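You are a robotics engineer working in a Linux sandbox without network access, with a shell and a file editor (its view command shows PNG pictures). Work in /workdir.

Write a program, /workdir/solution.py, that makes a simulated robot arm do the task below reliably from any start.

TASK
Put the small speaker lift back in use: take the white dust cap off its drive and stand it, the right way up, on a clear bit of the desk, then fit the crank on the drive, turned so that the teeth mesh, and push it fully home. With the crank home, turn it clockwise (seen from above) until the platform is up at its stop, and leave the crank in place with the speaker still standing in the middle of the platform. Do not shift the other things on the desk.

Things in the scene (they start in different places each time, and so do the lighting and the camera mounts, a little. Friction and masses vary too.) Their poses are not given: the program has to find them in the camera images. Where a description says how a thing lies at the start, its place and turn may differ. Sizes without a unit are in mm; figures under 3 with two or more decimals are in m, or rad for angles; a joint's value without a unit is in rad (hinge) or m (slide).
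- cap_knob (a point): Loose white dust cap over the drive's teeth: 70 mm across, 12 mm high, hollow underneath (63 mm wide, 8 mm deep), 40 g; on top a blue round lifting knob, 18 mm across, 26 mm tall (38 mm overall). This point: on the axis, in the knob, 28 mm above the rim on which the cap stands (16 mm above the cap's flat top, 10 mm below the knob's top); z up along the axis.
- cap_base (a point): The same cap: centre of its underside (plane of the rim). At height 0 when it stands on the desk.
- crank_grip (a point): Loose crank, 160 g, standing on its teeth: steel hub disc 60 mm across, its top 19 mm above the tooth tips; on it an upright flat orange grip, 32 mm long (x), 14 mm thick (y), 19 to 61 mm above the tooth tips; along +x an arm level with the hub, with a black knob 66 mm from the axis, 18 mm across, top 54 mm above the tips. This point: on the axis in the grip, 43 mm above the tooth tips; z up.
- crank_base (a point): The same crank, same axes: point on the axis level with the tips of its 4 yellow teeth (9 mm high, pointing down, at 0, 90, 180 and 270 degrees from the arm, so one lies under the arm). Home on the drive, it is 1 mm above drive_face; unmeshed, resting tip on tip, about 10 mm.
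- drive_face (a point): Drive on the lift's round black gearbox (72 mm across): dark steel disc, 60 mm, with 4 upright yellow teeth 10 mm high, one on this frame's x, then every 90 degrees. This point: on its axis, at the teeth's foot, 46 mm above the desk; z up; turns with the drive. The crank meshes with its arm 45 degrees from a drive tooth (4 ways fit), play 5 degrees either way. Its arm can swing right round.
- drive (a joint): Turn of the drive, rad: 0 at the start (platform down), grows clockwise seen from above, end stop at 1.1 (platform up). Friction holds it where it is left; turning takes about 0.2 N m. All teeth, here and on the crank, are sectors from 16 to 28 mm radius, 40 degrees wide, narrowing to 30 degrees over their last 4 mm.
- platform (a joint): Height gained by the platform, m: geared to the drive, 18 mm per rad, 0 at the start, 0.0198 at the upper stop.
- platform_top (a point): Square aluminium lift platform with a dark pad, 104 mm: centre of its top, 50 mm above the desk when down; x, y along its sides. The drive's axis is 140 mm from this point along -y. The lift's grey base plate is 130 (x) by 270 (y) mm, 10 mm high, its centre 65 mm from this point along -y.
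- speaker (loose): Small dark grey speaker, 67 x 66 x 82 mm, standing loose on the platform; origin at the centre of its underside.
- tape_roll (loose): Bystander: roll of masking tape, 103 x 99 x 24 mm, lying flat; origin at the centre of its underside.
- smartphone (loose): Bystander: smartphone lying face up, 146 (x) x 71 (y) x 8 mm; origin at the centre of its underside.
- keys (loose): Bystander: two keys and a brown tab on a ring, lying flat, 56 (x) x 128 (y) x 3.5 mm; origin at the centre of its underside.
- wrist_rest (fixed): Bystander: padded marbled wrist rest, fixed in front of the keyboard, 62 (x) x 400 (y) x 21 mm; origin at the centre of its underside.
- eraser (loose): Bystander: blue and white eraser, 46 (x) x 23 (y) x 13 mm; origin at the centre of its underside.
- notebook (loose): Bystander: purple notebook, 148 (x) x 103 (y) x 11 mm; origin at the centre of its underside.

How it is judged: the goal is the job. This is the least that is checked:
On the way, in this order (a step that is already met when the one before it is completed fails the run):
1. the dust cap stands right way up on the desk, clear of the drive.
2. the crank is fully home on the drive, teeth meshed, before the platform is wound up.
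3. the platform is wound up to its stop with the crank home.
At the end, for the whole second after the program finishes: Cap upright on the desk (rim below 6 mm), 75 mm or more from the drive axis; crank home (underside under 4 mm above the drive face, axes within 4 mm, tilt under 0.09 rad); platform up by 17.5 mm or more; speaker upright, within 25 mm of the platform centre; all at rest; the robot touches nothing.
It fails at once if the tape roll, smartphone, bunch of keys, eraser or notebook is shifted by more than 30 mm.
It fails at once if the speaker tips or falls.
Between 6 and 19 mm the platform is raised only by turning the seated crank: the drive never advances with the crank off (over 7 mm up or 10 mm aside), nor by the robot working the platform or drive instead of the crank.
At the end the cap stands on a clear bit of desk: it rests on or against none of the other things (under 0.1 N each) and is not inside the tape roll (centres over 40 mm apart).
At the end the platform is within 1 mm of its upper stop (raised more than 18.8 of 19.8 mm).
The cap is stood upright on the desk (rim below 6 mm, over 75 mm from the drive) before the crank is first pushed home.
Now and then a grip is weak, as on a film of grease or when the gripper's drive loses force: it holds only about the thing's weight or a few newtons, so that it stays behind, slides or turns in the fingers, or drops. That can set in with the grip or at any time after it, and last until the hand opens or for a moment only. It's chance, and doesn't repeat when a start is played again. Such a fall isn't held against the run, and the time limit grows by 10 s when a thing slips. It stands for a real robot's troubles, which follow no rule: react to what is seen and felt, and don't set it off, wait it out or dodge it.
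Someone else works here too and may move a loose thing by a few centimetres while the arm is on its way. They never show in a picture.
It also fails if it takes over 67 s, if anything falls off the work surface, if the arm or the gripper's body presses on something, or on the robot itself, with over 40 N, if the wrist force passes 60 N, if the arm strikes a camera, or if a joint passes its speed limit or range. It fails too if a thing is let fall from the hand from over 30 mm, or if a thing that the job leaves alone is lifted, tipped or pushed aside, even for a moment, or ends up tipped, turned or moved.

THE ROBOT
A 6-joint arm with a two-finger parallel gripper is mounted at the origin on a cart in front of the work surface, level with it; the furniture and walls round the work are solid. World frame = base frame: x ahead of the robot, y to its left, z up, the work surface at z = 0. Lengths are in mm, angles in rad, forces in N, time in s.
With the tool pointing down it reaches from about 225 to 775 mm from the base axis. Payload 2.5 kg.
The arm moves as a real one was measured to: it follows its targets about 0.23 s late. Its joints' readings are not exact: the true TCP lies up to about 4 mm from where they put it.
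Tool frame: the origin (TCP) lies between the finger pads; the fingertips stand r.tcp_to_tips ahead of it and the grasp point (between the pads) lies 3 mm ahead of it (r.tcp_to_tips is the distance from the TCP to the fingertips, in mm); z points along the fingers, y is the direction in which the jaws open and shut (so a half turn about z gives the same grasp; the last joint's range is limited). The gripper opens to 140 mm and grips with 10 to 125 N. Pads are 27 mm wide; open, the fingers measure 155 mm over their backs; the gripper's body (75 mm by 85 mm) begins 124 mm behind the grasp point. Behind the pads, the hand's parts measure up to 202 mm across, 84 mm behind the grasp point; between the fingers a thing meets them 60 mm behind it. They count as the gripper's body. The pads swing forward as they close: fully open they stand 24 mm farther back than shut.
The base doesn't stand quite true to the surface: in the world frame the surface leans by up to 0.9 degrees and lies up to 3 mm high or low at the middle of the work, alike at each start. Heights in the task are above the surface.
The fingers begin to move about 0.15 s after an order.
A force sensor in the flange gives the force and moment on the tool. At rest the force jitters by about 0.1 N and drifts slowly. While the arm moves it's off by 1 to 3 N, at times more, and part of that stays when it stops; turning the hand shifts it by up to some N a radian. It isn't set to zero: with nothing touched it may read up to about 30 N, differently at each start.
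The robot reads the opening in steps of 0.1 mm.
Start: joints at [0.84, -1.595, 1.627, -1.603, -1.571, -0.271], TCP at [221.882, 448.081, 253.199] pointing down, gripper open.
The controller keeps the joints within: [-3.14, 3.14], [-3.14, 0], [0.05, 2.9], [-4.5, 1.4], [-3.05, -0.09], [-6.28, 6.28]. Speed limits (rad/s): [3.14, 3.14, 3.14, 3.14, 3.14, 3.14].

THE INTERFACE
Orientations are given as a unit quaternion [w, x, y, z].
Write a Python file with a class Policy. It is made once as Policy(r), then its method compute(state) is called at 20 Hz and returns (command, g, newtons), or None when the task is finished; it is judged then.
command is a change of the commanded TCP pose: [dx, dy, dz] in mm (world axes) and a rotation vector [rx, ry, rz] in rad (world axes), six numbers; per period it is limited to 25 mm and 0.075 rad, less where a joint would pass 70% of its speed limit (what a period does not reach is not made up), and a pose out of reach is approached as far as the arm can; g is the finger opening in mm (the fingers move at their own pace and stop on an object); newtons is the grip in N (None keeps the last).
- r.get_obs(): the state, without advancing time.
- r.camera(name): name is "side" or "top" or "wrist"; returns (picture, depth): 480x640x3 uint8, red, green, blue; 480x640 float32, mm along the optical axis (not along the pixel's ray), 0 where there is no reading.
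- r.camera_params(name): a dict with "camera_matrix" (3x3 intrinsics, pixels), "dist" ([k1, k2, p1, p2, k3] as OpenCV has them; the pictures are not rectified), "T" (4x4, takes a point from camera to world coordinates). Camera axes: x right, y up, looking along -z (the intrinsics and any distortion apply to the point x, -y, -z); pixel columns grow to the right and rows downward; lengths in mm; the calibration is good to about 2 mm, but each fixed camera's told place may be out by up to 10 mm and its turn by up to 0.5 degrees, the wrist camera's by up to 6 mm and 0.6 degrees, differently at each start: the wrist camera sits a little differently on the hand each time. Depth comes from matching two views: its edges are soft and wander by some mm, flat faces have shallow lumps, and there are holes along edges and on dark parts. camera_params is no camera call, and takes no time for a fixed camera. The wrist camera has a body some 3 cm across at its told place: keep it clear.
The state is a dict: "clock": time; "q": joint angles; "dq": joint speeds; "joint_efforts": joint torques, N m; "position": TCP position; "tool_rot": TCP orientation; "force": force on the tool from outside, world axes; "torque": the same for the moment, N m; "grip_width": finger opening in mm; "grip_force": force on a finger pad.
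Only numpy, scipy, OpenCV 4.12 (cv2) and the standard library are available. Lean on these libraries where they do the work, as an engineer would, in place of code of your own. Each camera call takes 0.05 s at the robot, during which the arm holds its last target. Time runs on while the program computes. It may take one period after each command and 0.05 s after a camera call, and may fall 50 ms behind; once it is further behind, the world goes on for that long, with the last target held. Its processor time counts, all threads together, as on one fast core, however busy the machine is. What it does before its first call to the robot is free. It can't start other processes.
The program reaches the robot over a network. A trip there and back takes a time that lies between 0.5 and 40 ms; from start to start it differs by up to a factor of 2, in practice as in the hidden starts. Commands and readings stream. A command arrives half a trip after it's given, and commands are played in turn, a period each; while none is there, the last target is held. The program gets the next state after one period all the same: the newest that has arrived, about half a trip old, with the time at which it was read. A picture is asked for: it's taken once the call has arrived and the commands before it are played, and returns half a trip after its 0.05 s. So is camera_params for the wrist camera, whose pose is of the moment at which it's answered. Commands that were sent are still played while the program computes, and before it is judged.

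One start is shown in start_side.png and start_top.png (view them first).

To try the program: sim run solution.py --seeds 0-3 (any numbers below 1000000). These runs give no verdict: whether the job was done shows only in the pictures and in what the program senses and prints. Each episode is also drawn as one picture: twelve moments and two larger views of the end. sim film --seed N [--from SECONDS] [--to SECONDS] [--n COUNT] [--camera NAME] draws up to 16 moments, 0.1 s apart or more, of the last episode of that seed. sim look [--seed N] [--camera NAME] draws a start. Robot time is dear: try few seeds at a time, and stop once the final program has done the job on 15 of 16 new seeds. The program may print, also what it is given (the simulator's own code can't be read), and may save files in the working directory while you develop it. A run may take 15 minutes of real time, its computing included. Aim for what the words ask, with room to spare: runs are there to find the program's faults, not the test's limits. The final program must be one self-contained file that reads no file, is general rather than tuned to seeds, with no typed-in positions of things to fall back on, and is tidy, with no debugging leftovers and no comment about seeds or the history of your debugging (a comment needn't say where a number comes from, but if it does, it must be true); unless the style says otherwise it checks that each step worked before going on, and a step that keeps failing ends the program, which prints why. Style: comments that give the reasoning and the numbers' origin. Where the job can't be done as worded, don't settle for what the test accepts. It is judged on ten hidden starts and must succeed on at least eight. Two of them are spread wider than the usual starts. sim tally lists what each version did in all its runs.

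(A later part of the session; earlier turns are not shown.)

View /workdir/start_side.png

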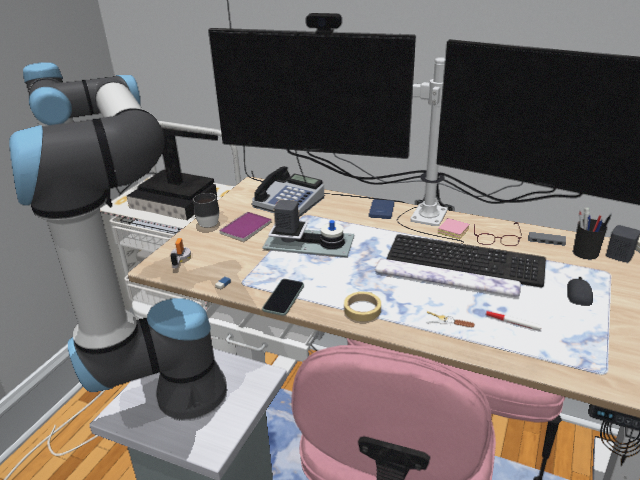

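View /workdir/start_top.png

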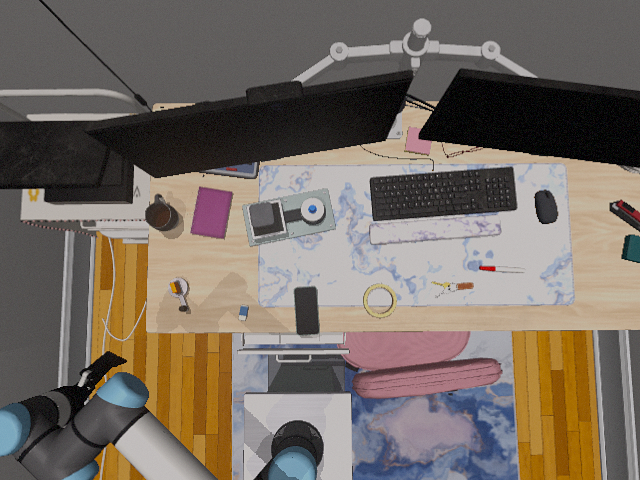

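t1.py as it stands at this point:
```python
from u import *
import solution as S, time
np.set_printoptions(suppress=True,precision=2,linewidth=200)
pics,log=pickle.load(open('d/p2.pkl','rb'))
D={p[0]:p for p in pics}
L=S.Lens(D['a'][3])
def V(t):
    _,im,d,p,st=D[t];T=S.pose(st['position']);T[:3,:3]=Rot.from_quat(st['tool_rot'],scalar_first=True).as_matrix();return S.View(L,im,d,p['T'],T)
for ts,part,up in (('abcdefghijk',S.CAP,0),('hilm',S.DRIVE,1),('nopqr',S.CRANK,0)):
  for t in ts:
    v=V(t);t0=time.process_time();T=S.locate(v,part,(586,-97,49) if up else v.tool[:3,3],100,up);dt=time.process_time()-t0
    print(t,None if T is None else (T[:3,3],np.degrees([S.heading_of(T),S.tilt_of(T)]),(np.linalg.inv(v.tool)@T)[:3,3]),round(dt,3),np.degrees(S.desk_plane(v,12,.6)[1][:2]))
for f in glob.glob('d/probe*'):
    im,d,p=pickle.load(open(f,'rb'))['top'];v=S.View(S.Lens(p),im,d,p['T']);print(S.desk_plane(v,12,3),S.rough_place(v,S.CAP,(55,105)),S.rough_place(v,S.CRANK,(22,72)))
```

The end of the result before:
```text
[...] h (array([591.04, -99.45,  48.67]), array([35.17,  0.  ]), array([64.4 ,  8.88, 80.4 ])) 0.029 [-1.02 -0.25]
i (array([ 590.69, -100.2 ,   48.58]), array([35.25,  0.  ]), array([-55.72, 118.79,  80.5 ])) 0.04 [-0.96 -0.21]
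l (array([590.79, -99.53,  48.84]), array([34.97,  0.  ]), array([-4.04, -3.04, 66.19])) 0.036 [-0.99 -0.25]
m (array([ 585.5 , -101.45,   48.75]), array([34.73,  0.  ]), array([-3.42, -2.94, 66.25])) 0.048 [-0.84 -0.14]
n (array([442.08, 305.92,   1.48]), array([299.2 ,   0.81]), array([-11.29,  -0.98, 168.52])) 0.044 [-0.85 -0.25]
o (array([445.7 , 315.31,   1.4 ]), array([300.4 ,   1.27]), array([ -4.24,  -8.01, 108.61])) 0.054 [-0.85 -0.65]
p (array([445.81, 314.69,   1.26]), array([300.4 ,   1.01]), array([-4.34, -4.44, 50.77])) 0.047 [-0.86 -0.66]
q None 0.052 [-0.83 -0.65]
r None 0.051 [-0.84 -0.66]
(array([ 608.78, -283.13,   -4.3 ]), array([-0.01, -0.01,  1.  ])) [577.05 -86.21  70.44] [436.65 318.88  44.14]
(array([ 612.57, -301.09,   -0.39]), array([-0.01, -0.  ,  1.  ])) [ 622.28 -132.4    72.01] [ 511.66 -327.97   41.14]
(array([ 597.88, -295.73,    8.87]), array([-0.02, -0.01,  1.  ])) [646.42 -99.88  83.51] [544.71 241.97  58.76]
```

```bash
cd /workdir; cat >> t1.py <<'E'
ls=S.least_squares
def l2(*a,**k):
    f=ls(*a,**k);print('  fit',f.x,f.nfev,np.percentile(f.fun,[5,25,50,75,95]));return f
S.least_squares=l2
pf=S.pose_from_depth
def p2(*a):
    g=pf(*a);print('  guess',a[2].sum(),None if g is None else g[:3,3]);return g
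S.pose_from_depth=p2
print('=====')
for ts,part,up in (('cdfgh',S.CAP,0),('lm',S.DRIVE,1),('opqr',S.CRANK,0)):
  for t in ts:
    v=V(t);print(t);T=S.locate(v,part,(586,-97,49) if up else v.tool[:3,3],100,up)
import cProfile
cProfile.run("for i in range(10): S.locate(V('c'),S.CAP,(586,-97,49),100)",sort='tottime')
E
OMP_NUM_THREADS=1 python3 t1.py | sed -n '/=====/,$p' | head -70
```

```text
=====
c
  guess 728 [589.87 -99.24  50.43]
  fit [ 0.85 -0.63  0.  ] 10 [-1.24 -0.85 -0.46 -0.08  0.36]
d
  guess 629 [589.75 -93.74  50.4 ]
  fit [0.11 1.46 0.  ] 8 [-10.49  -4.67  -1.65  -0.12   0.45]
f
  guess 1199 [589.35 -99.88  50.37]
  fit [1.09 0.05 0.  ] 6 [-7.61 -4.64 -1.5  -1.02 -0.53]
g
  guess 1156 [589.16 -99.99  85.07]
  fit [1.15 0.29 0.  ] 7 [-7.48 -4.64 -1.51 -1.03 -0.53]
h
  guess 1166 [659.44 -99.85  85.1 ]
  fit [0.74 0.07 0.  ] 7 [-7.71 -4.61 -1.79 -1.06 -0.48]
l
  guess 1674 [590.7  -99.96  48.84]
  fit [0.32 0.3  0.2 ] 5 [-0.64 -0.27 -0.    0.25  0.63]
m
  guess 1659 [585.55 -99.67  48.75]
  fit [-1.04 -1.45  0.22] 7 [-0.58 -0.28 -0.02  0.23  0.59]
o
  guess 1138 [446.27 313.46   1.38]
  fit [-1.88  0.41  0.41] 6 [-1.76 -1.26 -0.48 -0.14  0.21]
p
  guess 1985 [446.02 313.44   1.25]
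  fit [-1.2   0.41  0.69] 5 [-2.38 -1.1  -0.68 -0.02  0.26]
q
  guess 1615 [446.34 313.07   1.24]
  fit [-1.64 -0.12  0.4 ] 9 [-4.64 -2.75 -2.12 -1.52 -0.86]
r
  guess 1693 [445.59 313.38  40.71]
  fit [-1.19 -0.14  0.4 ] 9 [-3.88 -2.73 -2.33 -1.74 -0.83]
  guess 728 [589.87 -99.24  50.43]
  fit [ 0.85 -0.63  0.  ] 10 [-1.24 -0.85 -0.46 -0.08  0.36]
  guess 728 [589.87 -99.24  50.43]
  fit [ 0.85 -0.63  0.  ] 10 [-1.24 -0.85 -0.46 -0.08  0.36]
  guess 728 [589.87 -99.24  50.43]
  fit [ 0.85 -0.63  0.  ] 10 [-1.24 -0.85 -0.46 -0.08  0.36]
  guess 728 [589.87 -99.24  50.43]
  fit [ 0.85 -0.63  0.  ] 10 [-1.24 -0.85 -0.46 -0.08  0.36]
  guess 728 [589.87 -99.24  50.43]
  fit [ 0.85 -0.63  0.  ] 10 [-1.24 -0.85 -0.46 -0.08  0.36]
  guess 728 [589.87 -99.24  50.43]
  fit [ 0.85 -0.63  0.  ] 10 [-1.24 -0.85 -0.46 -0.08  0.36]
  guess 728 [589.87 -99.24  50.43]
  fit [ 0.85 -0.63  0.  ] 10 [-1.24 -0.85 -0.46 -0.08  0.36]
  guess 728 [589.87 -99.24  50.43]
  fit [ 0.85 -0.63  0.  ] 10 [-1.24 -0.85 -0.46 -0.08  0.36]
  guess 728 [589.87 -99.24  50.43]
  fit [ 0.85 -0.63  0.  ] 10 [-1.24 -0.85 -0.46 -0.08  0.36]
  guess 728 [589.87 -99.24  50.43]
  fit [ 0.85 -0.63  0.  ] 10 [-1.24 -0.85 -0.46 -0.08  0.36]
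         118423 function calls (118253 primitive calls) in 0.500 seconds

   Ordered by: internal time

   ncalls  tottime  percall  cumtime  percall filename:lineno(function)
       10    0.090    0.009    0.213    0.021 solution.py:258(pose_from_depth)
      110    0.052    0.000    0.052    0.000 {method 'partition' of 'numpy.ndarray' objects}
       10    0.035    0.004    0.464    0.046 solution.py:235(locate)
     3920    0.033    0.000    0.033    0.000 {method 'reduce' of 'numpy.ufunc' objects}
       10    0.021    0.002    0.033    0.003 solution.py:168(__init__)
      280    0.015    0.000    0.101    0.000 solution.py:314(misfit)
       30    0.015    0.000    0.015    0.000 {inRange}
     1780    0.013    0.000    0.032    0.000 _linalg.py:2623(norm)
      310    0.013    0.000    0.040    0.000 solution.py:50(pose)
       10    0.011    0.001    0.199    0.020 solution.py:298(fit_outline)
      560    0.009    0.000    0.012    0.000 _index_tricks_impl.py:344(__getitem__)
Traceback (most recent call last):
  File "/workdir/t1.py", line 28, in <module>
    cProfile.run("for i in range(10): S.locate(V('c'),S.CAP,(586,-97,49),100)",sort='tottime')
    ~~~~~~~~~~~~^^^^^^^^^^^^^^^^^^^^^^^^^^^^^^^^^^^^^^^^^^^^^^^^^^^^^^^^^^^^^^^^^^^^^^^^^^^^^^
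BrokenPipeError: [Errno 32] Broken pipe
```

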